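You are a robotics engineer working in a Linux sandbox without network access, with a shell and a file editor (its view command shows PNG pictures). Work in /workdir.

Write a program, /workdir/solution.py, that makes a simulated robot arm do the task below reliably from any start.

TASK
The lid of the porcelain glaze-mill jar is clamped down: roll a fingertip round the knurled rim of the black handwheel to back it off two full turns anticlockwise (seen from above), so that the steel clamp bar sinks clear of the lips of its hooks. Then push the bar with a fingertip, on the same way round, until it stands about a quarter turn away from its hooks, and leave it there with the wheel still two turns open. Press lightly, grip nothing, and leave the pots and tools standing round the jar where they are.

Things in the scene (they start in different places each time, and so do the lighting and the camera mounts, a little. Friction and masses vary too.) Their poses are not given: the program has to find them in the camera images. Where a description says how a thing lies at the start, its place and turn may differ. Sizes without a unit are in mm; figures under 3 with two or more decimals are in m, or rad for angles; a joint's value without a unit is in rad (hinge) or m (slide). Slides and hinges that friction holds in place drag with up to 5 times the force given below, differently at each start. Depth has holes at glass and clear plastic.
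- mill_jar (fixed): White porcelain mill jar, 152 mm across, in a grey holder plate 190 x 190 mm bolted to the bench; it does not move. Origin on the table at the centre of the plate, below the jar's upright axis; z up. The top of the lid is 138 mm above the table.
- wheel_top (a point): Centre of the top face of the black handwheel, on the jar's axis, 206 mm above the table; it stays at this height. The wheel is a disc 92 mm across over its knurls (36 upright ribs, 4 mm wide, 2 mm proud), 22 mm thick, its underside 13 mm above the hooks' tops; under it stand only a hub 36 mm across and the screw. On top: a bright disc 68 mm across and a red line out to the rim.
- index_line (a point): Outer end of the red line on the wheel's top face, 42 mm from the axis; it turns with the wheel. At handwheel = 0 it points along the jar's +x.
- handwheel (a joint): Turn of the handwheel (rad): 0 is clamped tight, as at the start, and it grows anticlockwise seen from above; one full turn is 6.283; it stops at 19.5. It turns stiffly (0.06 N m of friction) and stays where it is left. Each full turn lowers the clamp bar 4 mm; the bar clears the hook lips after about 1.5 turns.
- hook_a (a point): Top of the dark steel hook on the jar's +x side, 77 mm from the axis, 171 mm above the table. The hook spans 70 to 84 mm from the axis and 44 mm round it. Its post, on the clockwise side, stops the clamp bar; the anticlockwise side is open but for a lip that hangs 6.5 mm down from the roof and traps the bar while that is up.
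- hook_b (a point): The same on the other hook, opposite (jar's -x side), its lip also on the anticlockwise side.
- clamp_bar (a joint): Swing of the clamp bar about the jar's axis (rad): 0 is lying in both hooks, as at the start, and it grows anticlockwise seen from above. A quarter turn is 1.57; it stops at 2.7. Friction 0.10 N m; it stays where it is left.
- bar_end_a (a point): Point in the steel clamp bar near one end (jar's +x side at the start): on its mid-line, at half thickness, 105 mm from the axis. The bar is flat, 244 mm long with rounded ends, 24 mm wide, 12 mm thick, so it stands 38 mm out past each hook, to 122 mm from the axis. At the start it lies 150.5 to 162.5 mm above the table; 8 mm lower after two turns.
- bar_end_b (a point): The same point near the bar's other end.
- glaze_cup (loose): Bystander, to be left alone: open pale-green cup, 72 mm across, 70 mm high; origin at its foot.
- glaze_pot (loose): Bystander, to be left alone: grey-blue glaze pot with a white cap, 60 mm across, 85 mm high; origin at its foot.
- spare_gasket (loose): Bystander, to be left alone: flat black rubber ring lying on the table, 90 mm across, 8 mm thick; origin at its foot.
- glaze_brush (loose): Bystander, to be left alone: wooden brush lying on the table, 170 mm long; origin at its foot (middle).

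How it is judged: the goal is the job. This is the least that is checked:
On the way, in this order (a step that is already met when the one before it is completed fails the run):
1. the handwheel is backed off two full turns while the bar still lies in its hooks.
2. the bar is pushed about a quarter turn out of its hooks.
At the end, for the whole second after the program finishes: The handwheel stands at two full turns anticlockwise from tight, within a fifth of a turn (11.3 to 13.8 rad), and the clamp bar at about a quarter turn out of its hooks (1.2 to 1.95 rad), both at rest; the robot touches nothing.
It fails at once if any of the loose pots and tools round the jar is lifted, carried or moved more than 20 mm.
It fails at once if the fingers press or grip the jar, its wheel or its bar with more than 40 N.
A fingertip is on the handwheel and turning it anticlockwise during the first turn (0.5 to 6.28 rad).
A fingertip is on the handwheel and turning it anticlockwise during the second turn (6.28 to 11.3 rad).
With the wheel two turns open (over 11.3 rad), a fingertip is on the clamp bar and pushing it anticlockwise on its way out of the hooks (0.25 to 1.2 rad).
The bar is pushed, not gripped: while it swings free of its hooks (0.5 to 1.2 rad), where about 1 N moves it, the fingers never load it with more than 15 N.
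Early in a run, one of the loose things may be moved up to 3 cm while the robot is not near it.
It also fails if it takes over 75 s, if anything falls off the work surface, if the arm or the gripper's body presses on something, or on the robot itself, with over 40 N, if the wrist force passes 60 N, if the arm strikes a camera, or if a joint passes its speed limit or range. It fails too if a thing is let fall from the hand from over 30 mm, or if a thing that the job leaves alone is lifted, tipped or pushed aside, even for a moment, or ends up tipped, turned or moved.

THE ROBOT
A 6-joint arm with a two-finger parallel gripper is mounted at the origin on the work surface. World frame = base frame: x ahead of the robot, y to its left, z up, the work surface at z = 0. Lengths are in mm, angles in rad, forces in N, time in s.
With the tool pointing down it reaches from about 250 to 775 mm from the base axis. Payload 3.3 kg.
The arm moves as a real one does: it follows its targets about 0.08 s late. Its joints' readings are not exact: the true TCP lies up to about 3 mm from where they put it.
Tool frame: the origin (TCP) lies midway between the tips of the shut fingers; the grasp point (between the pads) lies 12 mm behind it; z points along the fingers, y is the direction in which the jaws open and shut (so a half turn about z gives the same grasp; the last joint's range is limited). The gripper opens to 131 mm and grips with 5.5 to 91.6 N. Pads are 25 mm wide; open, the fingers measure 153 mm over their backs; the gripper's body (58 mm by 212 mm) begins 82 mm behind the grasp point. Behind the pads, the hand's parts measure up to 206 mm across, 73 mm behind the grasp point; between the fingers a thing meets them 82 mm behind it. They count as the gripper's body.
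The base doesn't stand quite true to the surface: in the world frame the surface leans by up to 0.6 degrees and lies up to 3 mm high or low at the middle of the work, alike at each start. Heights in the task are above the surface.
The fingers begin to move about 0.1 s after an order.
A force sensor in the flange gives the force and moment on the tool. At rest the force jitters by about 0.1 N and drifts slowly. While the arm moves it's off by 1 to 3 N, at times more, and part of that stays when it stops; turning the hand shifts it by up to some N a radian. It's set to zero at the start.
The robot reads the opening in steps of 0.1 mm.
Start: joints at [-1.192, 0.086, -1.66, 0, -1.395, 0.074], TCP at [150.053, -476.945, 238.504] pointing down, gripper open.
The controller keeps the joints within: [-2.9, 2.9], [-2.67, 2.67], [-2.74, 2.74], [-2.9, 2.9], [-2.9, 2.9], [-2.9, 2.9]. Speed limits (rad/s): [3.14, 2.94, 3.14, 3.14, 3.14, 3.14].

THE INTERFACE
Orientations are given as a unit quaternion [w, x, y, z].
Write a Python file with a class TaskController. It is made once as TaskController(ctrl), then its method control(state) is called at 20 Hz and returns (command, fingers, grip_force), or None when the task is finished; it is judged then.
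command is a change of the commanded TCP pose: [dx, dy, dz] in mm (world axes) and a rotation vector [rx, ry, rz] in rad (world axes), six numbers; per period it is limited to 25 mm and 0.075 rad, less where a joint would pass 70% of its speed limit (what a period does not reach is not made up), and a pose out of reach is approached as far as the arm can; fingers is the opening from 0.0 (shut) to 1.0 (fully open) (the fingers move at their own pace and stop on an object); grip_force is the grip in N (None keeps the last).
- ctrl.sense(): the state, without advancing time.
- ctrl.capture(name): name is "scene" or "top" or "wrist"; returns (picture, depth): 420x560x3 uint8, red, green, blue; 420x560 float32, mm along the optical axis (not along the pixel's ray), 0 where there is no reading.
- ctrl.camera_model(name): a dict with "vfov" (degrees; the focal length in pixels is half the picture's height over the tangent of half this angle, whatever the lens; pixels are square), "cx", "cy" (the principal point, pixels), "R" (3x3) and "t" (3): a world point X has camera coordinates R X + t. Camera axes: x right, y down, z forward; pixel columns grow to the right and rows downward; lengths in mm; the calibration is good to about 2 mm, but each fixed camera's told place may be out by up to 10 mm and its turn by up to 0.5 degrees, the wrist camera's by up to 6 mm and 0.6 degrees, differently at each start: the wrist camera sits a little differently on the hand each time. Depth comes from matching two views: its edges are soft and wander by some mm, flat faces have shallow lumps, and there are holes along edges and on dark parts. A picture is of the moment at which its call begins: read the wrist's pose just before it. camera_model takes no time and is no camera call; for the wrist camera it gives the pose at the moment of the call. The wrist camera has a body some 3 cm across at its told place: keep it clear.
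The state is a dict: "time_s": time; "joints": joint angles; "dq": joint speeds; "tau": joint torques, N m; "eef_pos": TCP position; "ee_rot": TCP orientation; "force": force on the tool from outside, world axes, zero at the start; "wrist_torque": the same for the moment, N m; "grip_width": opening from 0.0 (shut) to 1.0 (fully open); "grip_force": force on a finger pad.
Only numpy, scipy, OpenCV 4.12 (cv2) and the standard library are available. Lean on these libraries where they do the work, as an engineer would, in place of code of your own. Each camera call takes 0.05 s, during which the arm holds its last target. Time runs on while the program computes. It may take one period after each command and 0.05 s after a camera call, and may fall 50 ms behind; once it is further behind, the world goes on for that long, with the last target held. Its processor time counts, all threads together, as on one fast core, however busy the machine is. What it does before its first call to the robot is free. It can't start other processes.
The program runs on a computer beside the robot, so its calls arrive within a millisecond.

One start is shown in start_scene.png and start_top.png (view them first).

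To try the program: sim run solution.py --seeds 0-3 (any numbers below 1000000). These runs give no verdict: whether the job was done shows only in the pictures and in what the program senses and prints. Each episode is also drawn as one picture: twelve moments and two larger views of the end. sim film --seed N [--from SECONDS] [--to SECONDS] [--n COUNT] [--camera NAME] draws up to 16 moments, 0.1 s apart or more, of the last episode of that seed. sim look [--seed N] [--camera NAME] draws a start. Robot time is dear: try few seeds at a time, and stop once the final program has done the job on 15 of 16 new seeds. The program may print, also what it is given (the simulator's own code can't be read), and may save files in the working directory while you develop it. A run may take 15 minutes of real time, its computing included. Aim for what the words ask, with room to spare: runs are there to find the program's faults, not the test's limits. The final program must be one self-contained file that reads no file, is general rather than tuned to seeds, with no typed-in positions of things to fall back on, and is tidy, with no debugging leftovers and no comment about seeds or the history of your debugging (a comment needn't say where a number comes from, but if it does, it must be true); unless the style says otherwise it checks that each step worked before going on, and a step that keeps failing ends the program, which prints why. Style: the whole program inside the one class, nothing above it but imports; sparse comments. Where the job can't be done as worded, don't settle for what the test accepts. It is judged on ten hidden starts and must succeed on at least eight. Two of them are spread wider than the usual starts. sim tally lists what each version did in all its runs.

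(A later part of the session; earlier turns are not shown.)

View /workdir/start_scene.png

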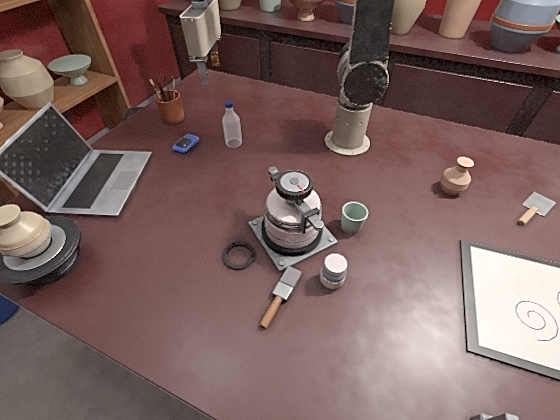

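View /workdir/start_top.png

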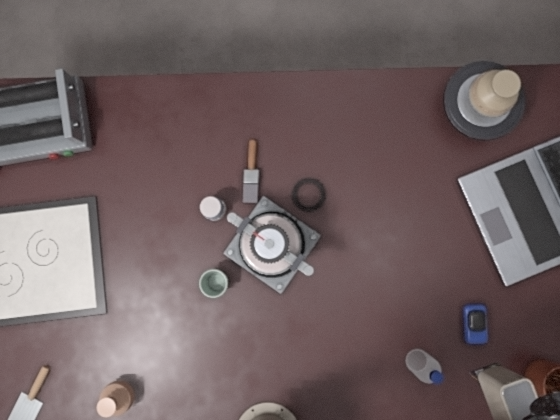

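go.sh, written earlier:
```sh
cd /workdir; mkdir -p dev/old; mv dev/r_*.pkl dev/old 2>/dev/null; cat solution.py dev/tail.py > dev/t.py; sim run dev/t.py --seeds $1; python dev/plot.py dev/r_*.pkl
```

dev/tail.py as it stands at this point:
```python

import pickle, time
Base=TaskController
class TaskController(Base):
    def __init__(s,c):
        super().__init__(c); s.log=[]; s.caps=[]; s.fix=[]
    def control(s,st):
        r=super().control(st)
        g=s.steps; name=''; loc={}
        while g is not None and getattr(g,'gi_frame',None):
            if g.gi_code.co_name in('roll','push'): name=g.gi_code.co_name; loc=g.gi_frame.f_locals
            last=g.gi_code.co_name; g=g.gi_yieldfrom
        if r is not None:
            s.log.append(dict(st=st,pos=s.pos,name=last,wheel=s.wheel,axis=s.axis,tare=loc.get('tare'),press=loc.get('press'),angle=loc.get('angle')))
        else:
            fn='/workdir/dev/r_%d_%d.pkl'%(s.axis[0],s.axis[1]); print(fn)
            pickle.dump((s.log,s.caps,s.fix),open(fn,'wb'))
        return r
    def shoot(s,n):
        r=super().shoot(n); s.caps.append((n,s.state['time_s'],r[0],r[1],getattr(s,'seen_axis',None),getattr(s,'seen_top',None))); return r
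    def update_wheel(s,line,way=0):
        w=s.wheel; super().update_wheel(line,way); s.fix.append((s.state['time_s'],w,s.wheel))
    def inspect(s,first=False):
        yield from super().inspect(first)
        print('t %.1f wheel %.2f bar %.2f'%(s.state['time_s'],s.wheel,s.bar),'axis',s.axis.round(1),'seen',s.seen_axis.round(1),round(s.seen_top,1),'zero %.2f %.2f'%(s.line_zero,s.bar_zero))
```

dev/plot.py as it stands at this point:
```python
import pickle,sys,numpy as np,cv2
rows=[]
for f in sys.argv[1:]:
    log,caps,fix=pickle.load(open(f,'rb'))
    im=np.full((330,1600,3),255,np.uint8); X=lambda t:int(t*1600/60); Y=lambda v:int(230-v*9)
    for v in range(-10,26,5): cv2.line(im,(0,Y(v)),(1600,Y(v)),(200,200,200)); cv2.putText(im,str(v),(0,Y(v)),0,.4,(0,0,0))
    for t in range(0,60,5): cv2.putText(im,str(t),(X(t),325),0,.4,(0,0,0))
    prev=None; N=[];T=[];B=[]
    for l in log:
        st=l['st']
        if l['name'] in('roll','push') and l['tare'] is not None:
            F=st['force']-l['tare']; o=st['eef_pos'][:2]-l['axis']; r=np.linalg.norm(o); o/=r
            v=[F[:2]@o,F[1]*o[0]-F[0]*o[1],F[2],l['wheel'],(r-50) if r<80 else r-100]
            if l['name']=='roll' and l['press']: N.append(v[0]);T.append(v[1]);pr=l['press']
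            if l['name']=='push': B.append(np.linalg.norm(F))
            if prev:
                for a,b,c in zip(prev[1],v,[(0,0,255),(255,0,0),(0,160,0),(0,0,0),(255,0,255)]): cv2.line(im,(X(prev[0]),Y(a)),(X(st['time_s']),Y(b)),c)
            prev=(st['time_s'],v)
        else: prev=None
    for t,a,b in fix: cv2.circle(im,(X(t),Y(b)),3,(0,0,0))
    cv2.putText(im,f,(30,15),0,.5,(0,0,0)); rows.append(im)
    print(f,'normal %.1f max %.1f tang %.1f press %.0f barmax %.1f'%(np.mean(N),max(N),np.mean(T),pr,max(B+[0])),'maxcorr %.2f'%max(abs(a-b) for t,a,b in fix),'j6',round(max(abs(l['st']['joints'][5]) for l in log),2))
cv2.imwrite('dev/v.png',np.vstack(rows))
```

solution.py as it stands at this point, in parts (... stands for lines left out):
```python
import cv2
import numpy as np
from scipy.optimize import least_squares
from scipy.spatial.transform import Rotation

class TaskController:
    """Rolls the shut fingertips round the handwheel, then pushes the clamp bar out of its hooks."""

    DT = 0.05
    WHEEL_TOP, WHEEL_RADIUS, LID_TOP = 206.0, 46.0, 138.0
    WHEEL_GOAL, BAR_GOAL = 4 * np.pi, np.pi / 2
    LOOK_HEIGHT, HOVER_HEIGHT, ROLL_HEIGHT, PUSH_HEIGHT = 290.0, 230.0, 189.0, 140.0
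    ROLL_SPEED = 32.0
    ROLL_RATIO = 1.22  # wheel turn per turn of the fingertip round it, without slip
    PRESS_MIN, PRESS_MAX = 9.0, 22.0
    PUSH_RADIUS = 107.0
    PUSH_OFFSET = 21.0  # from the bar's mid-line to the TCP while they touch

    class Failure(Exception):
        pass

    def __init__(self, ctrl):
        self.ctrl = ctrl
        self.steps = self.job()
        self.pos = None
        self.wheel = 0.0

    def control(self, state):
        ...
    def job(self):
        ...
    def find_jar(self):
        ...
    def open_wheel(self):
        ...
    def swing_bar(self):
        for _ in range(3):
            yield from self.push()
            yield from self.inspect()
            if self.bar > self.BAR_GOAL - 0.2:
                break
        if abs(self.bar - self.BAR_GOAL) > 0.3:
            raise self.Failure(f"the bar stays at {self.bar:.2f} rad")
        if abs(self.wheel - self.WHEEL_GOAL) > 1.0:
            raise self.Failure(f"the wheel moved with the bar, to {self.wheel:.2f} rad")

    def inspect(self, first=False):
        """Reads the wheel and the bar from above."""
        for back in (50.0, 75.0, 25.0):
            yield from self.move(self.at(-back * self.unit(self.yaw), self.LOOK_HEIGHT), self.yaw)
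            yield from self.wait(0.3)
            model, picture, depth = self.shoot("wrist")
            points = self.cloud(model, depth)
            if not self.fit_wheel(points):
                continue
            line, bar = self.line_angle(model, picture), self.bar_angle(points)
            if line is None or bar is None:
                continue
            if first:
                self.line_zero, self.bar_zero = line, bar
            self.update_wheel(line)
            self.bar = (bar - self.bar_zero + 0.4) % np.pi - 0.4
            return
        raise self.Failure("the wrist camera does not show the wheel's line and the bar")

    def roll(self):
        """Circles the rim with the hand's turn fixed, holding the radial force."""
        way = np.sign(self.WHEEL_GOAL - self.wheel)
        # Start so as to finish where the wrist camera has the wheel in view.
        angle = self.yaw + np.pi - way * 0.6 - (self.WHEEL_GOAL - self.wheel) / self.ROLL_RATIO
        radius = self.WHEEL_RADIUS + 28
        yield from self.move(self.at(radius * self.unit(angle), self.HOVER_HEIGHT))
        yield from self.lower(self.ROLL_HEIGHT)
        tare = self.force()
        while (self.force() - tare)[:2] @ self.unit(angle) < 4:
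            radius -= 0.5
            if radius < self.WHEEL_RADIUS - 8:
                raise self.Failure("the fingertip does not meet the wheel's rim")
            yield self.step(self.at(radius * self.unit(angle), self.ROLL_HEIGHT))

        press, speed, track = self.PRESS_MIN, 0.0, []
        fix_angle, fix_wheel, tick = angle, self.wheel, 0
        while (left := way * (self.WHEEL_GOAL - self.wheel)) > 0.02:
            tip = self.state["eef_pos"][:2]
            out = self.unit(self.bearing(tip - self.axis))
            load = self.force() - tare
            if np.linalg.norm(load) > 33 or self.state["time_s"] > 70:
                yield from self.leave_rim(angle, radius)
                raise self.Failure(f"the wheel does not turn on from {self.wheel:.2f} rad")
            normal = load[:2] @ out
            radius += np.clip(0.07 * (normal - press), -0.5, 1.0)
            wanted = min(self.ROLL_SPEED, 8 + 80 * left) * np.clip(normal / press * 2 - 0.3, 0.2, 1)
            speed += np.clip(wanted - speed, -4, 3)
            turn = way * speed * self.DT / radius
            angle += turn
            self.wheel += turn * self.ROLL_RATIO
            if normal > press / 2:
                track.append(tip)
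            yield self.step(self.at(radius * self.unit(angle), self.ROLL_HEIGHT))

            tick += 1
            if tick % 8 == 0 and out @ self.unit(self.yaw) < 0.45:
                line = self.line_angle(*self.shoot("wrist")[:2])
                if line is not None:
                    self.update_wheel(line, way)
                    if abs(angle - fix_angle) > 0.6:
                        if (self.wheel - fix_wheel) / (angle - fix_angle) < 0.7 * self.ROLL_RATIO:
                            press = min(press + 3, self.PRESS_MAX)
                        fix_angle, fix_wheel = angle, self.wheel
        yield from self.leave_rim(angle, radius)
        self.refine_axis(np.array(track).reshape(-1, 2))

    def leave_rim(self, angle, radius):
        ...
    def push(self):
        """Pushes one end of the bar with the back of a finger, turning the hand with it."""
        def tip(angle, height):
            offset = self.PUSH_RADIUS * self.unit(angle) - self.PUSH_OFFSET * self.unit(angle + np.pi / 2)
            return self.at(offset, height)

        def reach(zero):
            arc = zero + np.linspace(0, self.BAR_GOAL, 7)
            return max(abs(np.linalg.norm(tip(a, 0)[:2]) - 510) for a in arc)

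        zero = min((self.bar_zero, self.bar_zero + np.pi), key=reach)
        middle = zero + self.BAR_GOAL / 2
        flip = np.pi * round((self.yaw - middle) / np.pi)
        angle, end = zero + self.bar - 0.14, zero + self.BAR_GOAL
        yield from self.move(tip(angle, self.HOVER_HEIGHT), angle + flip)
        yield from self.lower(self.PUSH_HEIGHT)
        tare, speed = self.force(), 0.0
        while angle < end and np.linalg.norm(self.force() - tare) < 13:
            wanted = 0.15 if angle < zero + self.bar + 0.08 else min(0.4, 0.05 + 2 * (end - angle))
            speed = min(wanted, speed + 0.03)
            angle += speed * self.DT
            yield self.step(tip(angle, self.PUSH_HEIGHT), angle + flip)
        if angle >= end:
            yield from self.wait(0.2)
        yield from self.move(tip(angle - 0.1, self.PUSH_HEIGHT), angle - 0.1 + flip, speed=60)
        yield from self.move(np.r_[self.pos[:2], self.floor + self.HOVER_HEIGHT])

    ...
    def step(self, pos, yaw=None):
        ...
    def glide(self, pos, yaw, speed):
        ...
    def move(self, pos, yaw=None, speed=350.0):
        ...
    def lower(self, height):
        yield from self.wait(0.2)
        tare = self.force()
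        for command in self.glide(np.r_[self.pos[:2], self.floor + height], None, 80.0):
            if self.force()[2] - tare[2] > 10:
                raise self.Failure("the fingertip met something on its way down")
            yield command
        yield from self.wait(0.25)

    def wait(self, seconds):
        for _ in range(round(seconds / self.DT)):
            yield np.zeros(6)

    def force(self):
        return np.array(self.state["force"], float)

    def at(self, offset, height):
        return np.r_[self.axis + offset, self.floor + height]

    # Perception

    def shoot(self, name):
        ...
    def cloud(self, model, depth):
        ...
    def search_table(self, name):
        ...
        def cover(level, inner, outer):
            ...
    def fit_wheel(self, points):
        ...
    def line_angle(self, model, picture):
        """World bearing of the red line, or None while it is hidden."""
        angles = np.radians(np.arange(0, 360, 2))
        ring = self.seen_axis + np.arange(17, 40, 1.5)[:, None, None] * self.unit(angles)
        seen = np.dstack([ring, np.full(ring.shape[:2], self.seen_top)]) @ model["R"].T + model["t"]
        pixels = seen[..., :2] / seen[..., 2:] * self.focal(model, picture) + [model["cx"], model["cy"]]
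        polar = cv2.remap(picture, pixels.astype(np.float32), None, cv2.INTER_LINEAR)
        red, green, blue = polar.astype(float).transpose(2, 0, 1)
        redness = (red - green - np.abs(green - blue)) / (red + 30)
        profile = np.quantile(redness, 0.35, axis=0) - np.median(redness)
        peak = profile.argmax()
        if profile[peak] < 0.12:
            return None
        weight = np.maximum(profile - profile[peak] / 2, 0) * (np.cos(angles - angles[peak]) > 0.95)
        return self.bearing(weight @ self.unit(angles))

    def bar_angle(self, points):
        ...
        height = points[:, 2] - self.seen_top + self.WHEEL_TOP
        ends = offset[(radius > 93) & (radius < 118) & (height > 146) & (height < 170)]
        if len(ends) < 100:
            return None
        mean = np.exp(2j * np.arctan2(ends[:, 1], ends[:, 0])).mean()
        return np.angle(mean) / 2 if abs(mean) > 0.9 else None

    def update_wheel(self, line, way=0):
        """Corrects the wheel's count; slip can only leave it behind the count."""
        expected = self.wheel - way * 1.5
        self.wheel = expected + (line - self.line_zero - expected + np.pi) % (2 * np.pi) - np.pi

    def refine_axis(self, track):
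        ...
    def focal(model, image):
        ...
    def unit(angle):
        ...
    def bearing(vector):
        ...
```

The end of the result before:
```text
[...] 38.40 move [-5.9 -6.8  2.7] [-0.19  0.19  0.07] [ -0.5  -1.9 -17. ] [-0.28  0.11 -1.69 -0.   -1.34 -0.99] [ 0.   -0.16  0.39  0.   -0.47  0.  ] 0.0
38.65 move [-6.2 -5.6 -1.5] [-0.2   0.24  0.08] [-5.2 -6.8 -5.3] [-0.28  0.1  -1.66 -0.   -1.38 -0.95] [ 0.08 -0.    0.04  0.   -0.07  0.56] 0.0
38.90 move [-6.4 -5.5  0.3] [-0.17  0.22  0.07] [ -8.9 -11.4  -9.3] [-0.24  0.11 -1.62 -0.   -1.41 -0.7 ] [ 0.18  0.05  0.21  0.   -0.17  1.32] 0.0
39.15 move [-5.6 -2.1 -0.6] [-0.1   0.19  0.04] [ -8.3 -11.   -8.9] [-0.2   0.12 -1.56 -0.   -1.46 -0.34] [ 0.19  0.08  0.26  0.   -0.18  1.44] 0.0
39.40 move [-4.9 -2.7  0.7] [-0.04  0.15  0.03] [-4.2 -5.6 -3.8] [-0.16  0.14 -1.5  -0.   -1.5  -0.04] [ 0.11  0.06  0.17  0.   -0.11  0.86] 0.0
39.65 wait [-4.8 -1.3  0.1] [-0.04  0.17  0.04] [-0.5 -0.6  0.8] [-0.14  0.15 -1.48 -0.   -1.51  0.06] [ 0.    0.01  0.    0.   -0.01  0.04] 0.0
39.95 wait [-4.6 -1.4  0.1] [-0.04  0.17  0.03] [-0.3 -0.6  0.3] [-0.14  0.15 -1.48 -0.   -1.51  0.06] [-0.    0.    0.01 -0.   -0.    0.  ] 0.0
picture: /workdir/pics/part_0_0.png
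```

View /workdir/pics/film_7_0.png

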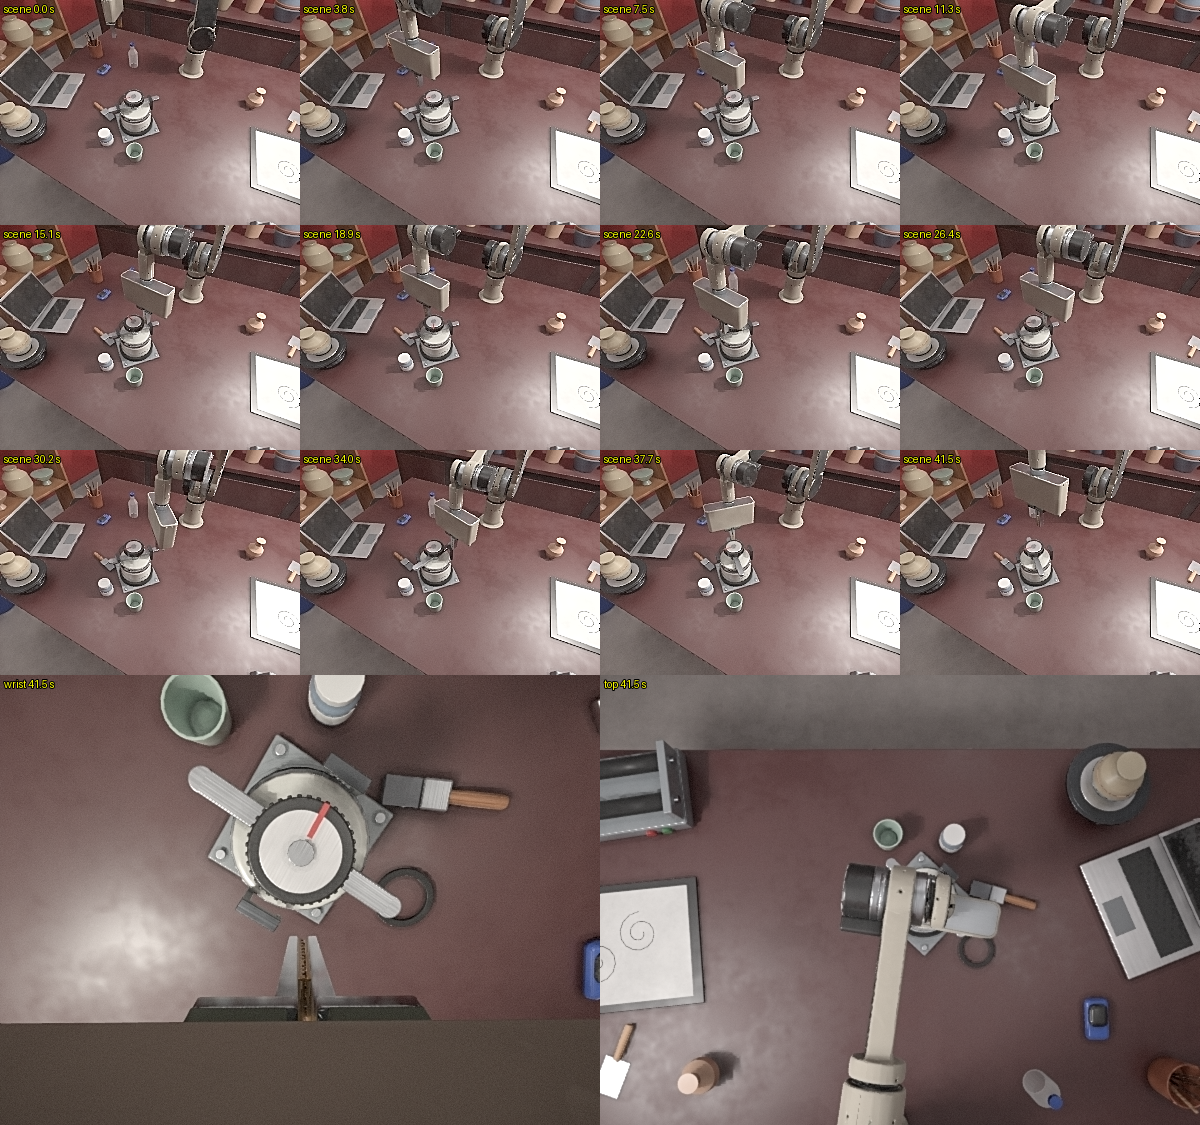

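```bash
cd /workdir; python - <<'E'
s=open('solution.py').read()
def rep(a,b):
    global s
    assert s.count(a)==1,a
    s=s.replace(a,b)
rep("ROLL_RATIO = 1.22  # wheel turn per turn of the fingertip round it, without slip","ROLL_RATIO = 1.3  # wheel turn per turn of the fingertip round it, without slip")
rep("""    PUSH_RADIUS = 107.0
""","""    PUSH_RADIUS, PUSH_LIMIT = 107.0, 12.0
""")
rep("""while they touch
""","""while they touch
    LEVER = 0.22  # m, from the force sensor to the fingertip
""")
rep("""        self.wheel = 0.0
""","""        self.wheel = self.wheel_seen = self.way = 0.0
""")
rep("        way = np.sign(","        way = self.way = np.sign(")
rep("""        while (left := way * (self.WHEEL_GOAL - self.wheel)) > 0.02:
""","""        while (left := way * (self.WHEEL_GOAL - self.wheel)) > 0.02:
            if abs(self.wheel - self.wheel_seen) > 5.0:
                break  # any further unseen, and a whole turn could be miscounted
""")
rep("""            if np.linalg.norm(load) > 33 or self.state["time_s"] > 70:
                yield from self.leave_rim(angle, radius)
                raise self.Failure(f"the wheel does not turn on from {self.wheel:.2f} rad")
""","""            if np.linalg.norm(load) > 33 or radius < self.WHEEL_RADIUS - 10:
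                break
            if self.state["time_s"] > 65:
                yield from self.leave_rim(angle, radius)
                raise self.Failure(f"time ran out with the wheel at {self.wheel_seen:.2f} rad")
""")
rep("self.update_wheel(line, way)","self.update_wheel(line)")
rep("def update_wheel(self, line, way=0):","def update_wheel(self, line):")
rep("self.wheel - way * 1.5","self.wheel - self.way * 2.0")
rep("""% (2 * np.pi) - np.pi
""","""% (2 * np.pi) - np.pi
        self.wheel_seen = self.wheel
""")
rep("""        tare, speed = self.force(), 0.0
        while angle < end and np.linalg.norm(self.force() - tare) < 13:
""","""        # Turning the hand shifts the force reading, so the load is taken from the moment.
        tare, speed = self.moment(), 0.0
        while angle < end and np.linalg.norm(self.moment() - tare) < self.PUSH_LIMIT * self.LEVER:
""")
rep("""    def at(self""","""    def moment(self):
        return np.array(self.state["wrist_torque"][:2], float)

    def at(self""")
rep("""        yield from self.wait(0.2)
        tare = self.force()
""","""        yield from self.wait(0.25)
        if np.linalg.norm(self.state["eef_pos"] - self.pos) > 8:
            raise self.Failure("the arm does not reach its place beside the jar")
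        tare = self.force()
""")
rep("""        for _ in range(3):
            yield from self.push()""","""        self.way = 0.0
        for _ in range(3):
            yield from self.push()""")
open('solution.py','w').write(s)
t=open('dev/tail.py').read().replace("line,way=0","line").replace("line,way)","line)")
open('dev/tail.py','w').write(t)
t=open('dev/plot.py').read().replace("F=st['force']-l['tare'];","F=st['force']-l['tare'] if len(l['tare'])==3 else np.r_[(st['wrist_torque'][:2]-l['tare'])[::-1]*[-1,1]/.22,0];")
open('dev/plot.py','w').write(t)
E
sh dev/go.sh 2-7
```

View /workdir/dev/v.png

```text
seed 2: ran (41.05 s)
  peaks (forces smoothed over 0.04 s; joint_speed as a share of its limit): {'wrist_N': 19.93, 'joint_speed': 0.5}
  printed:
    t 3.5 wheel 0.00 bar 0.00 axis [552.5  17.5] seen [537.4  12.6] 204.6 zero -0.54 -0.56
    t 27.7 wheel 12.61 bar -0.00 axis [542.4  15.6] seen [537.5  12.7] 204.5 zero -0.54 -0.56
    t 39.4 wheel 12.61 bar 1.54 axis [542.4  15.6] seen [537.6  12.7] 204.5 zero -0.54 -0.56
    Done: wheel at 12.61 rad, bar at 1.54 rad.
    /workdir/dev/r_542_15.pkl
seed 3: ran (41.55 s)
  peaks (forces smoothed over 0.04 s; joint_speed as a share of its limit): {'wrist_N': 18.01, 'joint_speed': 0.47}
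  printed:
    t 3.4 wheel 0.00 bar 0.00 axis [577.5 -32.5] seen [573.5 -31.3] 208.5 zero -0.00 -0.00
    t 27.9 wheel 12.64 bar 0.00 axis [574.6 -31. ] seen [573.6 -31.7] 208.5 zero -0.00 -0.00
    t 39.9 wheel 12.64 bar 1.56 axis [574.6 -31. ] seen [573.4 -31.7] 208.4 zero -0.00 -0.00
    Done: wheel at 12.64 rad, bar at 1.56 rad.
    /workdir/dev/r_574_-30.pkl
seed 4: ran (41.85 s)
  peaks (forces smoothed over 0.04 s; joint_speed as a share of its limit): {'wrist_N': 17.49, 'joint_speed': 0.47}
  printed:
    t 3.7 wheel 0.00 bar 0.00 axis [632.5   7.5] seen [6.347e+02 3.000e-01] 198.8 zero -0.89 -0.90
    t 28.5 wheel 12.61 bar -0.00 axis [635.   1.] seen [6.348e+02 6.000e-01] 198.9 zero -0.89 -0.90
    t 40.2 wheel 12.61 bar 1.57 axis [635.   1.] seen [634.4   0.7] 198.9 zero -0.89 -0.90
    Done: wheel at 12.61 rad, bar at 1.57 rad.
    /workdir/dev/r_635_1.pkl
seed 5: ran (41.7 s)
  peaks (forces smoothed over 0.04 s; joint_speed as a share of its limit): {'wrist_N': 20.19, 'joint_speed': 0.52}
  printed:
    t 3.5 wheel 0.00 bar 0.00 axis [522.5  22.5] seen [524.3  16.5] 203.1 zero -0.32 -0.34
    t 28.4 wheel 12.62 bar -0.00 axis [521.1  19.2] seen [524.3  16.7] 203.2 zero -0.32 -0.34
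    t 40.0 wheel 12.62 bar 1.56 axis [521.1  19.2] seen [524.4  16.6] 203.2 zero -0.32 -0.34
    Done: wheel at 12.62 rad, bar at 1.56 rad.
    /workdir/dev/r_521_19.pkl
seed 6: ran (41.3 s)
  peaks (forces smoothed over 0.04 s; joint_speed as a share of its limit): {'wrist_N': 16.11, 'joint_speed': 0.47}
  printed:
    t 2.9 wheel 0.00 bar 0.00 axis [ 532.5 -167.5] seen [ 531.1 -171.9] 210.9 zero -0.24 -0.25
    t 27.7 wheel 12.63 bar -0.00 axis [ 533.1 -170. ] seen [ 530.8 -171.7] 211.0 zero -0.24 -0.25
    t 39.6 wheel 12.63 bar 1.56 axis [ 533.1 -170. ] seen [ 530.9 -171.8] 210.9 zero -0.24 -0.25
    Done: wheel at 12.63 rad, bar at 1.56 rad.
    /workdir/dev/r_533_-169.pkl
seed 7: ran (42.05 s)
  peaks (forces smoothed over 0.04 s; joint_speed as a share of its limit): {'wrist_N': 16.25, 'joint_speed': 0.36}
  printed:
    t 4.0 wheel 0.00 bar 0.00 axis [437.5 217.5] seen [436.8 215.9] 207.0 zero -0.51 -0.53
    t 28.5 wheel 12.58 bar -0.00 axis [438.8 216.2] seen [436.7 216. ] 207.0 zero -0.51 -0.53
    t 40.4 wheel 12.57 bar 1.54 axis [438.8 216.2] seen [437. 216.] 207.0 zero -0.51 -0.53
    Done: wheel at 12.57 rad, bar at 1.54 rad.
    /workdir/dev/r_438_216.pkl
seed 2 drawn, picture: /workdir/pics/film_13_2.png
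seed 3 drawn, picture: /workdir/pics/film_13_3.png
seed 4 drawn, picture: /workdir/pics/film_13_4.png
seed 5 drawn, picture: /workdir/pics/film_13_5.png
seed 6 drawn, picture: /workdir/pics/film_13_6.png
seed 7 drawn, picture: /workdir/pics/film_13_7.png
6 run
dev/r_438_216.pkl normal 8.9 max 15.0 tang -1.8 press 9 barmax 5.6 maxcorr 0.15 j6 0.99
dev/r_521_19.pkl normal 9.2 max 17.7 tang -2.0 press 9 barmax 2.9 maxcorr 0.21 j6 1.31
dev/r_533_-169.pkl normal 9.0 max 15.1 tang -2.0 press 9 barmax 5.6 maxcorr 0.10 j6 1.76
dev/r_542_15.pkl normal 8.8 max 17.3 tang -2.0 press 9 barmax 6.0 maxcorr 0.18 j6 1.07
dev/r_574_-30.pkl normal 8.9 max 16.8 tang -2.0 press 9 barmax 5.5 maxcorr 0.14 j6 1.75
dev/r_635_1.pkl normal 8.9 max 16.5 tang -1.9 press 9 barmax 2.1 maxcorr 0.09 j6 1.28
```

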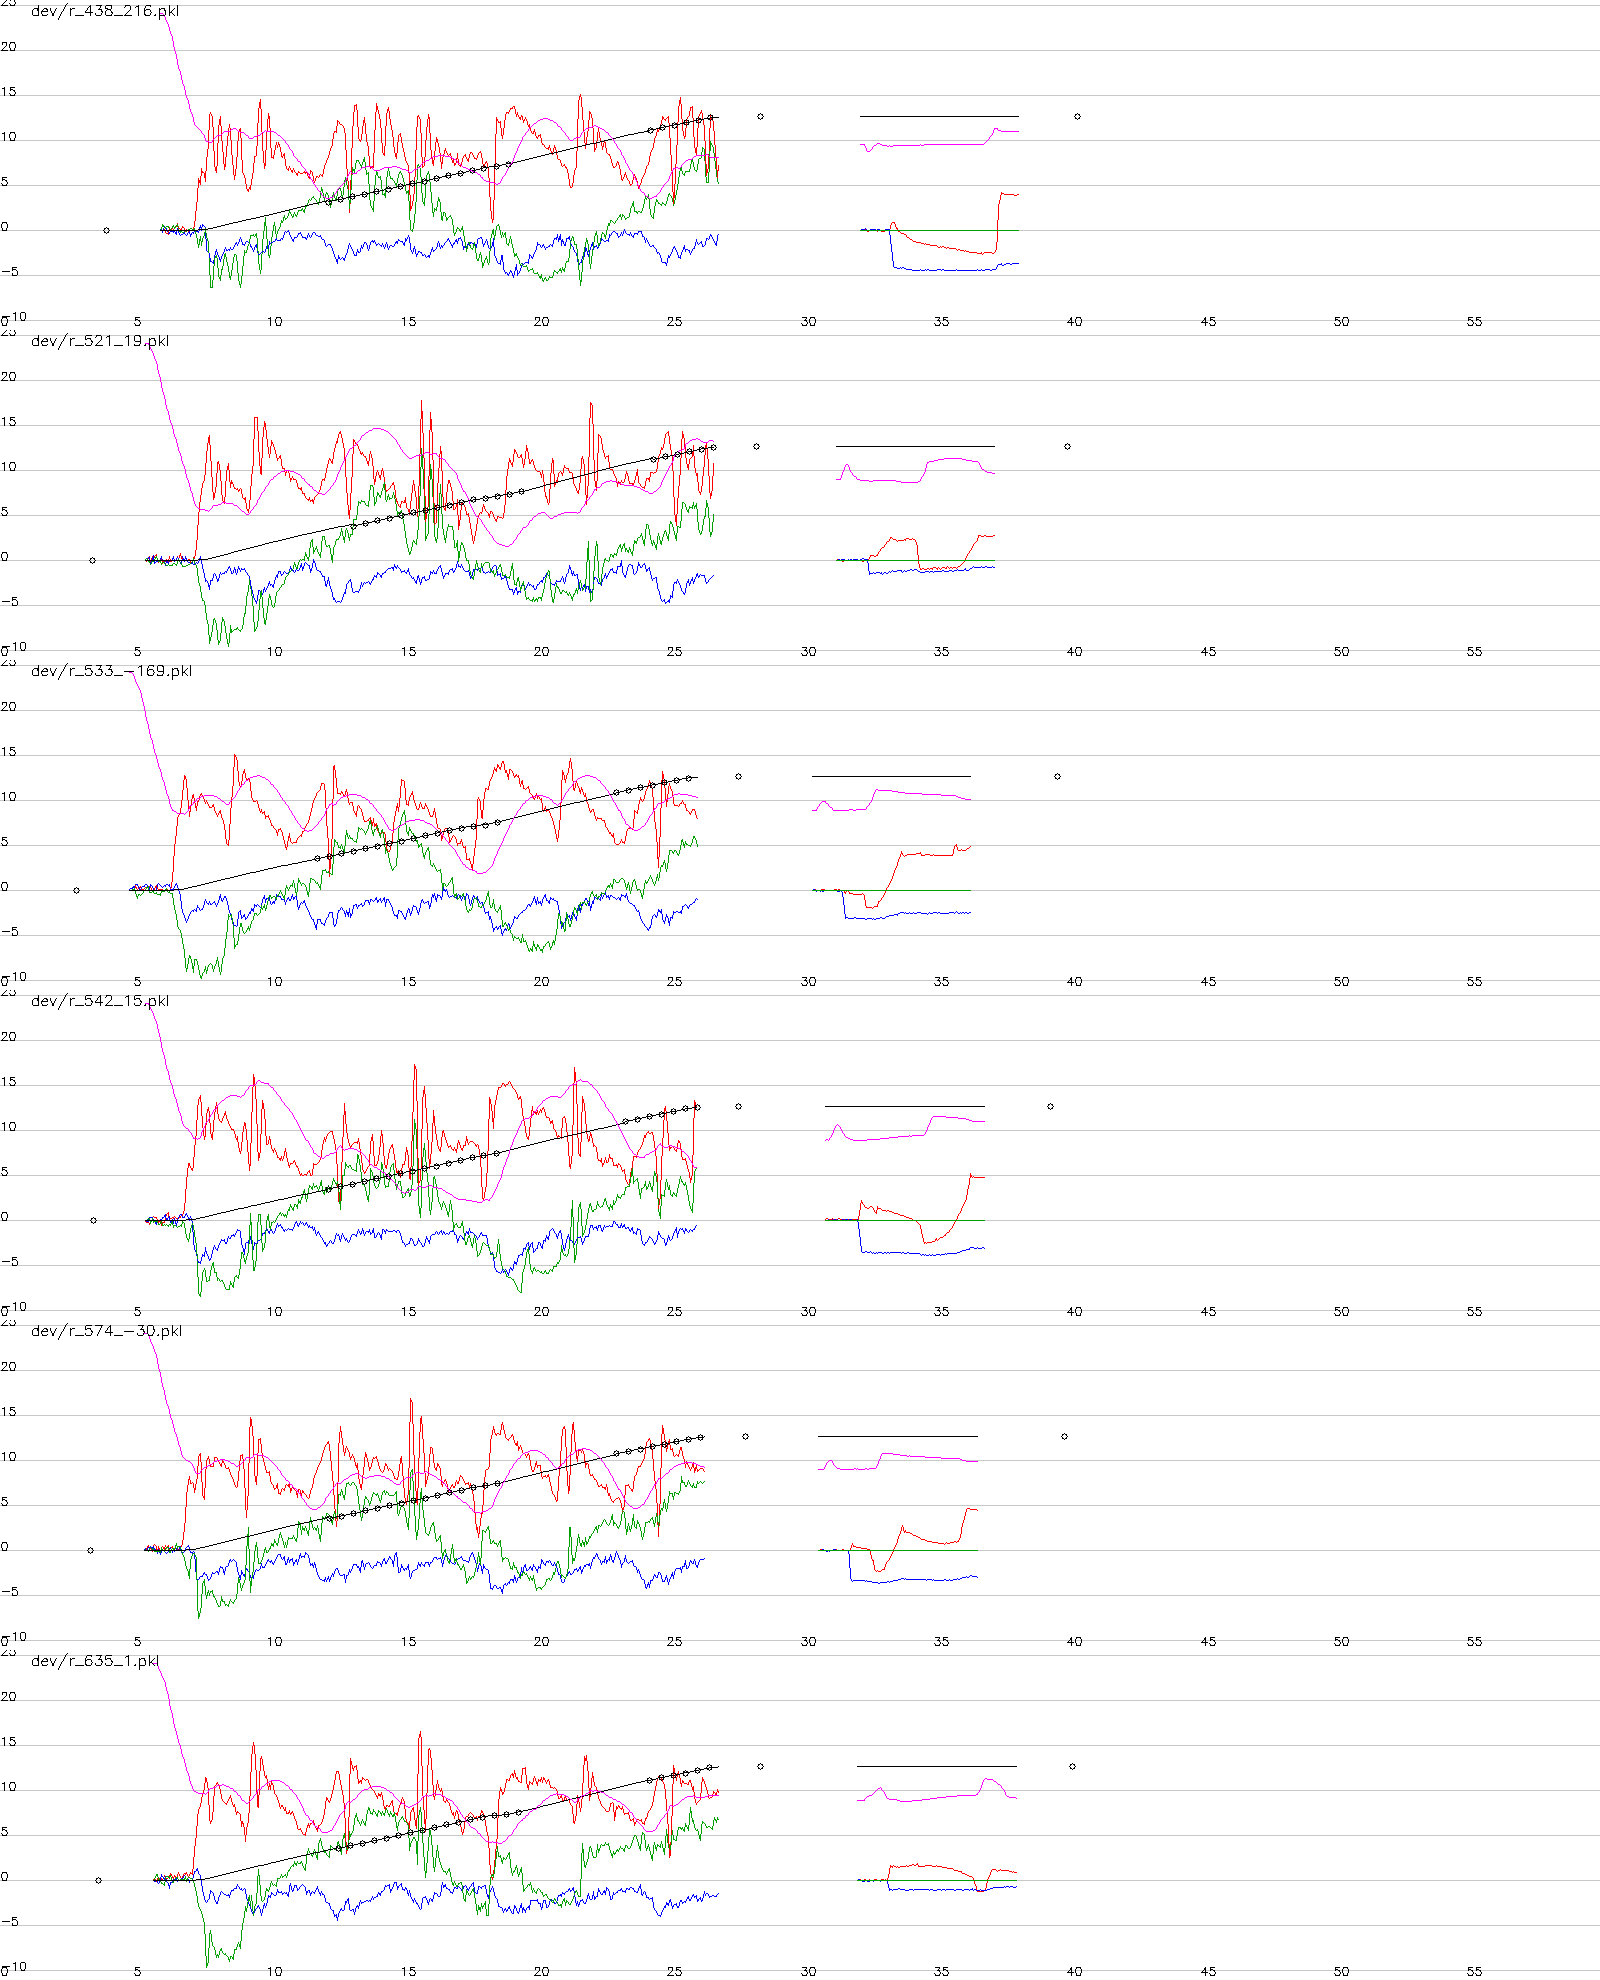

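```bash
cd /workdir; sed -i 's/290.0, 230.0, 189.0, 140.0/290.0, 230.0, 191.0, 140.0/' solution.py
cat > dev/m.py <<'E'
import pickle,glob,numpy as np,cv2
src=open('solution.py').read().replace("        if profile[peak] < 0.12:","        self.pk=profile[peak]\n        if profile[peak] < 0.12:")
ns={};exec(src,ns);T=ns['TaskController'](None); tiles=[]
for f in glob.glob('dev/r_*.pkl')+glob.glob('dev/old/*.pkl'):
    log,caps,fix=pickle.load(open(f,'rb')); o=[]
    for n,t,m,im,ax,top in caps[2:]:
        T.seen_axis,T.seen_top=ax,top; T.line_angle(m,im); o.append((T.pk,im))
    print(' '.join('%2d'%(100*p) for p,_ in o))
    o.sort(key=lambda x:x[0]); tiles+= [cv2.resize(im[...,::-1],None,fx=.6,fy=.6) for p,im in o[:2]]
cv2.imwrite('dev/v2.png',np.vstack([np.hstack(tiles[i:i+4]) for i in range(0,16,4)]))
E
python dev/m.py
cat solution.py dev/tail.py > dev/t2.py; cat >> dev/t2.py <<'E'
B2=TaskController
class TaskController(B2):
    PRESS_MIN=3.0
    n=0;k=0
    def roll(s):
        s.n+=1
        if s.n==1: s.WHEEL_GOAL=4*np.pi-1.0
        yield from super().roll(); s.WHEEL_GOAL=4*np.pi
    def push(s):
        s.k+=1
        if s.k==1: s.BAR_GOAL=0.8
        yield from super().push(); s.BAR_GOAL=np.pi/2
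E
mv dev/r_*.pkl dev/old; sim run dev/t2.py --seeds 8; python dev/plot.py dev/r_*.pkl
```

View /workdir/dev/v2.png

View /workdir/dev/v.png

```text
 4  3  1 33 38 40 41 41 40 39 39 41 42 43 43 43 41 41 39 35 37 40 42 41 39 39 37 38
 3  1  0 45 45 46 46 45 44 43 42 42 41 41 42 43 43 44 43 45 45 45 45 45 44 44 38 38
 4  5  4 10 42 47 46 46 45 45 45 43 42 40 38 36 34 31 31  1  5 40 37 39 42 45 46 41 41
 3  4 27 40 40 40 42 42 42 43 42 42 41 40 40 41 40 39 38 38 41 42 43 43 39 38
 5 45 47 47 48 49 49 48 46 45 45 44 43 42 42 43 44  2  0 47 46 45 46 46 45 41 41
 1  1  1 16 26 29 32 33 34 35 35 35 36 37 39 40 39 39 37  1 24 30 33 34 34 33 31 31
31 26 22 44 43 40 40 37 38 39 38 37 39 38 35 30 22 16 15 42 42 40 38 38 37 37
38 35  5  0 22 43 43 40 39 36 37 39 40 41 42 38 33 26 21 18 43 42 40 39 36 37 37
seed 8: ran (59.8 s)
  peaks (forces smoothed over 0.04 s; joint_speed as a share of its limit): {'wrist_N': 14.88, 'joint_speed': 0.46}
  printed:
    t 4.0 wheel 0.00 bar 0.00 axis [597.5 127.5] seen [590.  128.1] 205.8 zero 0.33 0.32
    t 30.8 wheel 11.59 bar 0.01 axis [592.5 128.7] seen [590.2 128.1] 205.7 zero 0.33 0.32
    t 38.4 wheel 12.59 bar 0.01 axis [592.5 128.7] seen [590.1 128.2] 205.7 zero 0.33 0.32
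    t 47.5 wheel 12.59 bar 0.79 axis [592.5 128.7] seen [590.3 128.3] 205.7 zero 0.33 0.32
    t 58.1 wheel 12.59 bar 1.55 axis [592.5 128.7] seen [590.3 128.3] 205.7 zero 0.33 0.32
    Done: wheel at 12.59 rad, bar at 1.55 rad.
    /workdir/dev/r_592_128.pkl
seed 8 drawn, picture: /workdir/pics/film_14_8.png
1 run
dev/r_592_128.pkl normal 4.9 max 14.6 tang -1.8 press 3 barmax 3.3 maxcorr 0.21 j6 1.8
```

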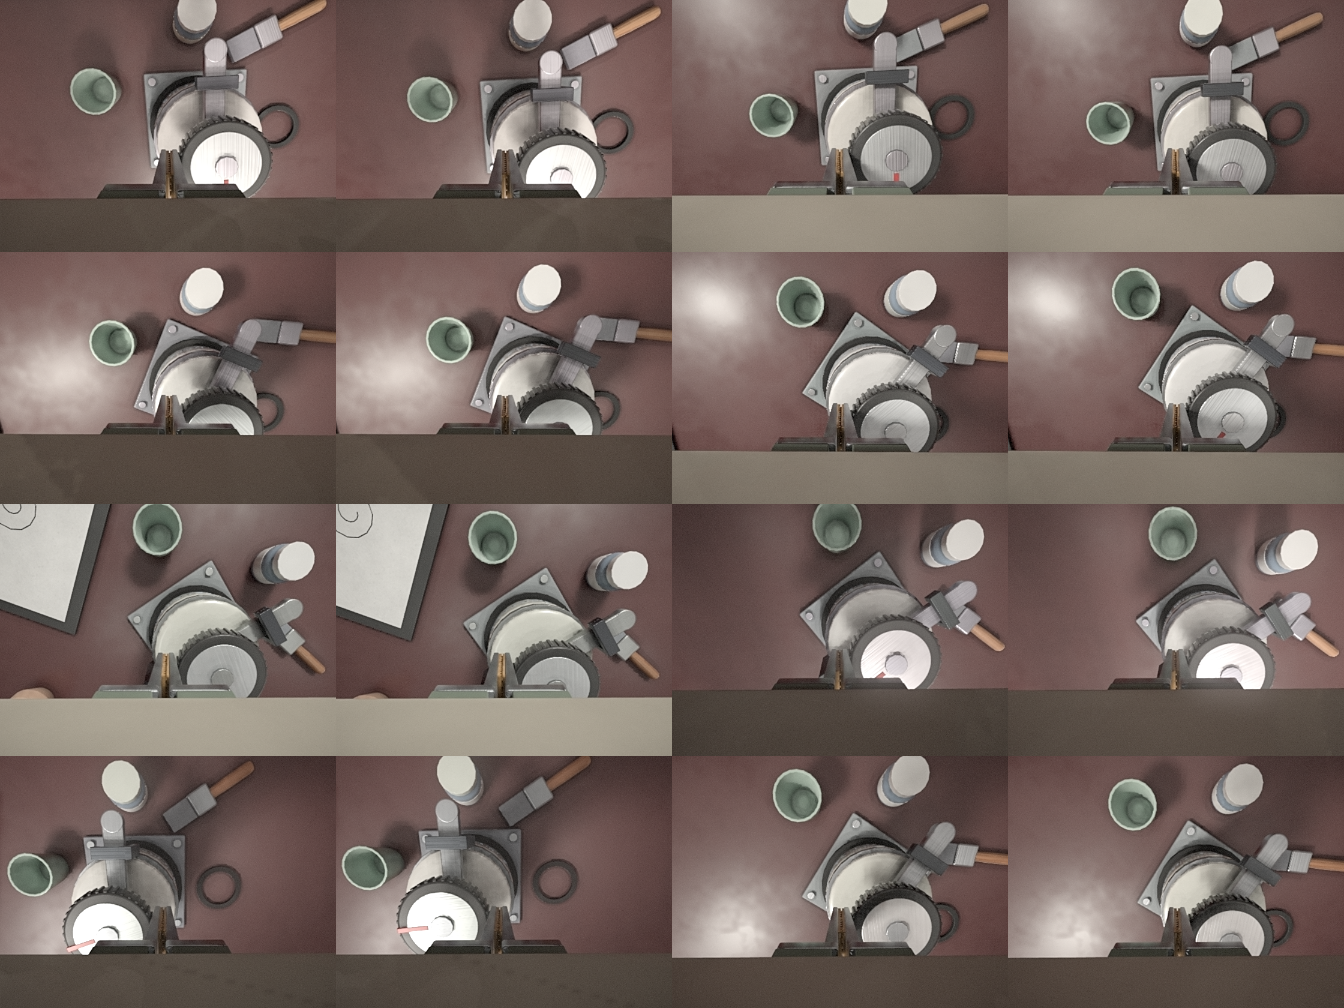

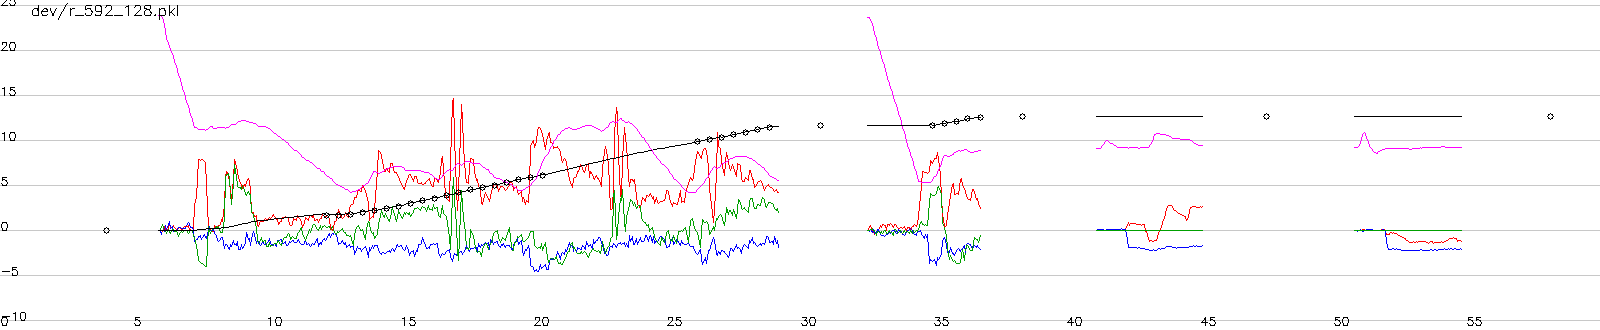

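```bash
cd /workdir; sed -i 's/PRESS_MAX = 9.0, 22.0/PRESS_MAX = 8.0, 20.0/; s/profile\[peak\] < 0.12/profile[peak] < 0.09/' solution.py; sim run solution.py --seeds 100-107
```

```text
seed 100: ran (42.05 s)
  peaks (forces smoothed over 0.04 s; joint_speed as a share of its limit): {'wrist_N': 16.59, 'joint_speed': 0.47}
  printed:
    Done: wheel at 12.64 rad, bar at 1.56 rad.
seed 101: ran (42.05 s)
  peaks (forces smoothed over 0.04 s; joint_speed as a share of its limit): {'wrist_N': 17.36, 'joint_speed': 0.46}
  printed:
    Done: wheel at 12.61 rad, bar at 1.56 rad.
seed 102: ran (41.25 s)
  peaks (forces smoothed over 0.04 s; joint_speed as a share of its limit): {'wrist_N': 18.62, 'joint_speed': 0.52}
  printed:
    Done: wheel at 12.62 rad, bar at 1.56 rad.
seed 103: ran (43.05 s)
  peaks (forces smoothed over 0.04 s; joint_speed as a share of its limit): {'wrist_N': 19.33, 'joint_speed': 0.5}
  printed:
    Done: wheel at 12.61 rad, bar at 1.52 rad.
seed 104: ran (41.6 s)
  peaks (forces smoothed over 0.04 s; joint_speed as a share of its limit): {'wrist_N': 18.23, 'joint_speed': 0.49}
  printed:
    Done: wheel at 12.58 rad, bar at 1.54 rad.
seed 105: ran (42.75 s)
  peaks (forces smoothed over 0.04 s; joint_speed as a share of its limit): {'wrist_N': 17.38, 'joint_speed': 0.49}
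  printed:
    Done: wheel at 12.62 rad, bar at 1.58 rad.
seed 106: ran (42.2 s)
  peaks (forces smoothed over 0.04 s; joint_speed as a share of its limit): {'wrist_N': 17.54, 'joint_speed': 0.45}
  printed:
    Done: wheel at 12.64 rad, bar at 1.56 rad.
seed 107: ran (41.55 s)
  peaks (forces smoothed over 0.04 s; joint_speed as a share of its limit): {'wrist_N': 18.19, 'joint_speed': 0.46}
  printed:
    Done: wheel at 12.65 rad, bar at 1.57 rad.
seed 100 drawn, picture: /workdir/pics/film_22_100.png
seed 101 drawn, picture: /workdir/pics/film_22_101.png
seed 102 drawn, picture: /workdir/pics/film_22_102.png
seed 103 drawn, picture: /workdir/pics/film_22_103.png
seed 104 drawn, picture: /workdir/pics/film_22_104.png
seed 105 drawn, picture: /workdir/pics/film_22_105.png
seed 106 drawn, picture: /workdir/pics/film_22_106.png
seed 107 drawn, picture: /workdir/pics/film_22_107.png
8 run
```

```bash
cd /workdir; sim run solution.py --seeds 108-115; sim tally; python - <<'E'
import cv2,glob,numpy as np
t=[]
for s in range(100,116):
    im=cv2.imread(glob.glob(f'pics/film_*_{s}.png')[0])
    a=im[60:200,60:240]; b=im[510:650,960:1140]
    t.append(np.hstack([np.vstack([a,b]),cv2.resize(im[675:1050,80:520],(328,280))]))
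cv2.imwrite('dev/v.png',np.vstack([np.hstack(t[i:i+4]) for i in range(0,16,4)]))
E
```

View /workdir/dev/v.png

```text
seed 108: ran (42.9 s)
  peaks (forces smoothed over 0.04 s; joint_speed as a share of its limit): {'wrist_N': 17.09, 'joint_speed': 0.46}
  printed:
    Done: wheel at 12.60 rad, bar at 1.56 rad.
seed 109: ran (43.2 s)
  peaks (forces smoothed over 0.04 s; joint_speed as a share of its limit): {'wrist_N': 17.3, 'joint_speed': 0.49}
  printed:
    Done: wheel at 12.62 rad, bar at 1.54 rad.
seed 110: ran (42.3 s)
  peaks (forces smoothed over 0.04 s; joint_speed as a share of its limit): {'wrist_N': 15.87, 'joint_speed': 0.5}
  printed:
    Done: wheel at 12.61 rad, bar at 1.55 rad.
seed 111: ran (42.4 s)
  peaks (forces smoothed over 0.04 s; joint_speed as a share of its limit): {'wrist_N': 16.19, 'joint_speed': 0.45}
  printed:
    Done: wheel at 12.60 rad, bar at 1.57 rad.
seed 112: ran (40.95 s)
  peaks (forces smoothed over 0.04 s; joint_speed as a share of its limit): {'wrist_N': 15.43, 'joint_speed': 0.48}
  printed:
    Done: wheel at 12.65 rad, bar at 1.57 rad.
seed 113: ran (41.95 s)
  peaks (forces smoothed over 0.04 s; joint_speed as a share of its limit): {'wrist_N': 15.67, 'joint_speed': 0.46}
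  printed:
    Done: wheel at 12.61 rad, bar at 1.55 rad.
seed 114: ran (41.55 s)
  peaks (forces smoothed over 0.04 s; joint_speed as a share of its limit): {'wrist_N': 17.17, 'joint_speed': 0.46}
  printed:
    Done: wheel at 12.63 rad, bar at 1.56 rad.
seed 115: ran (42.65 s)
  peaks (forces smoothed over 0.04 s; joint_speed as a share of its limit): {'wrist_N': 16.92, 'joint_speed': 0.45}
  printed:
    Done: wheel at 12.61 rad, bar at 1.56 rad.
seed 108 drawn, picture: /workdir/pics/film_30_108.png
seed 109 drawn, picture: /workdir/pics/film_30_109.png
seed 110 drawn, picture: /workdir/pics/film_30_110.png
seed 111 drawn, picture: /workdir/pics/film_30_111.png
seed 112 drawn, picture: /workdir/pics/film_30_112.png
seed 113 drawn, picture: /workdir/pics/film_30_113.png
seed 114 drawn, picture: /workdir/pics/film_30_114.png
seed 115 drawn, picture: /workdir/pics/film_30_115.png
8 run
version 1, dev/probe.py: 4 runs, on seeds 0-3; peak wrist force 0 N, highest fall 0 mm, largest shift of a thing to be left alone 0 mm
version 2, dev/base.py: 1 runs, on seeds 0; peak wrist force 12 N, highest fall 0 mm, largest shift of a thing to be left alone 0 mm
version 3, dev/t.py: 2 runs, on seeds 0-1; peak wrist force 20 N, highest fall 0 mm, largest shift of a thing to be left alone 0 mm
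version 4, dev/t.py: 6 runs, on seeds 2-7; peak wrist force 20 N, highest fall 0 mm, largest shift of a thing to be left alone 0 mm
version 5, dev/t2.py: 1 runs, on seeds 8; peak wrist force 15 N, highest fall 0 mm, largest shift of a thing to be left alone 0 mm
version 6, solution.py as it stands: 16 runs, on seeds 100-115; peak wrist force 19 N, highest fall 0 mm, largest shift of a thing to be left alone 0 mm
```

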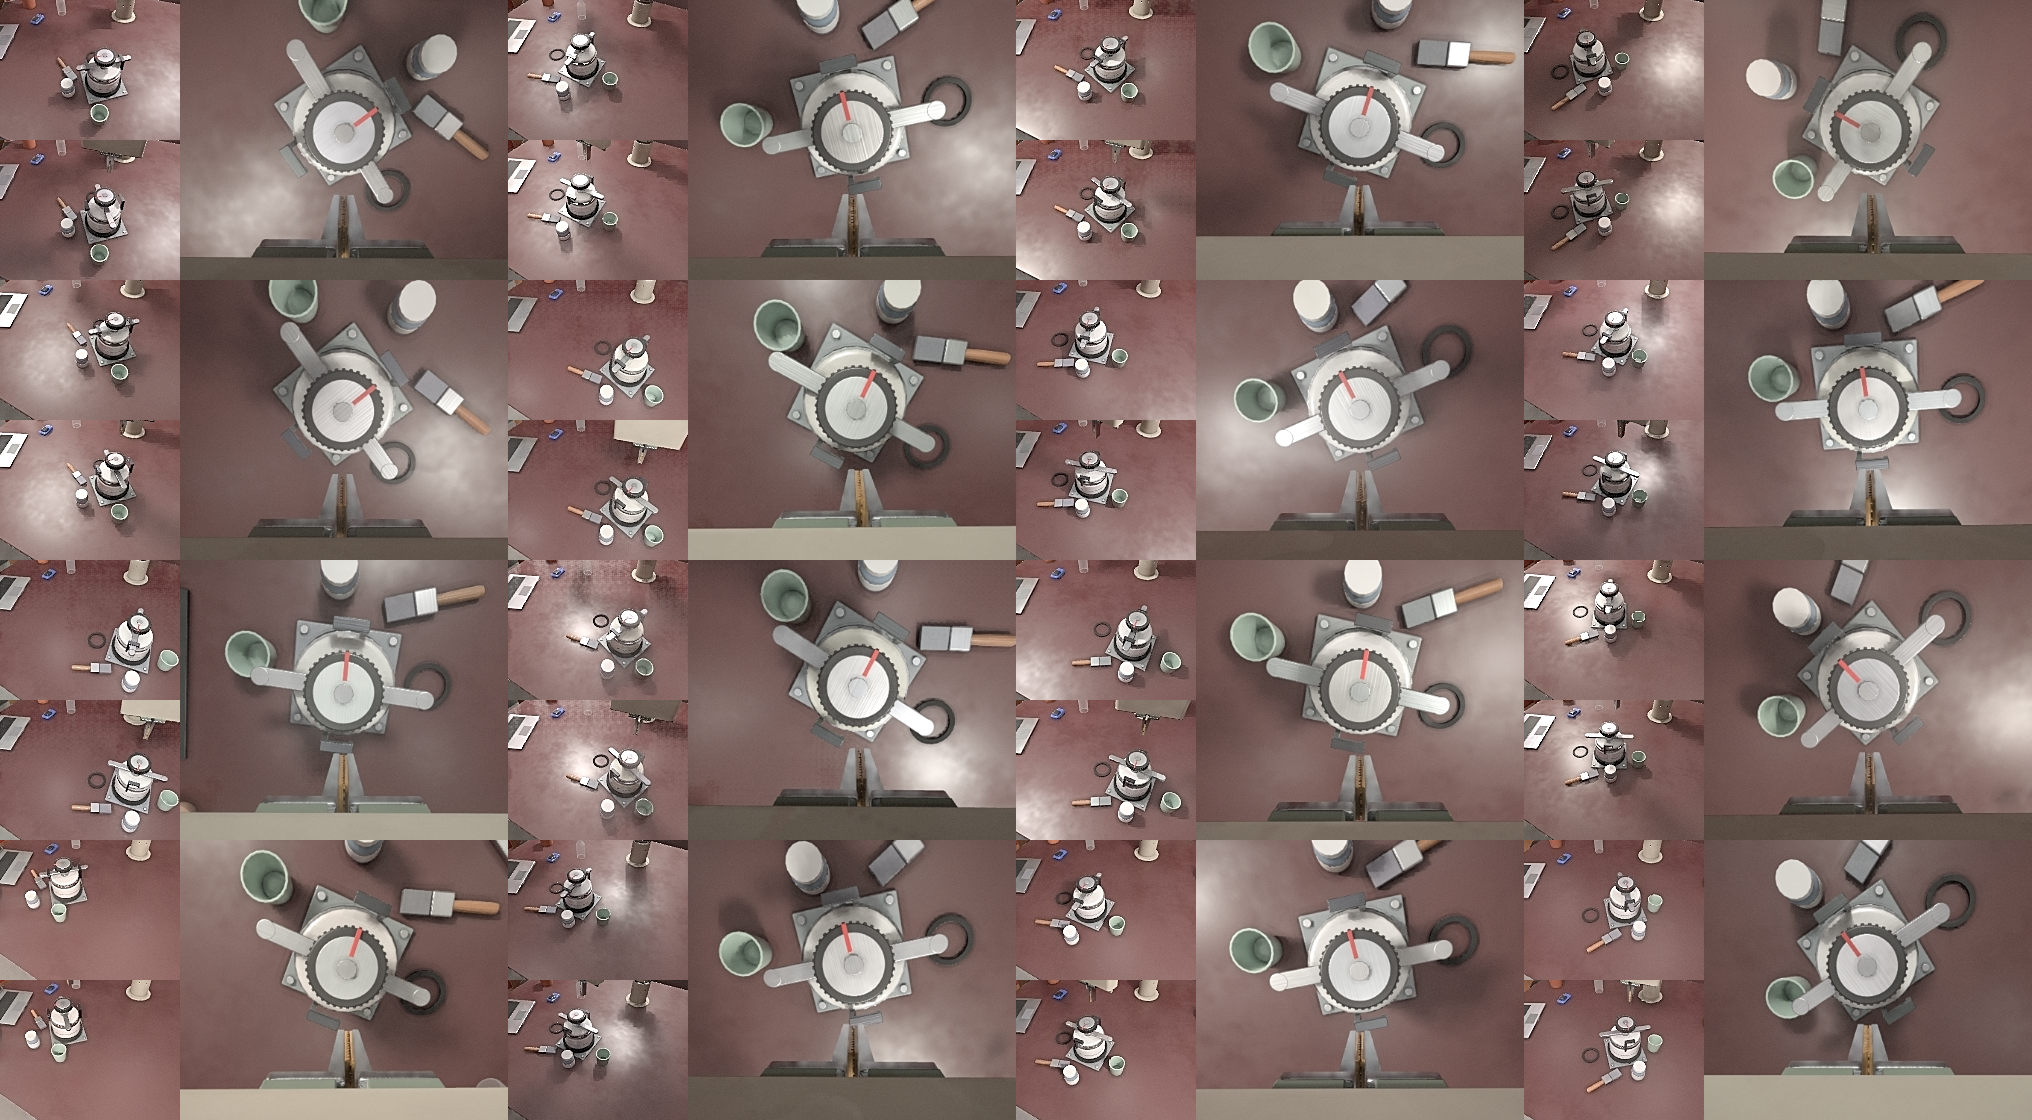

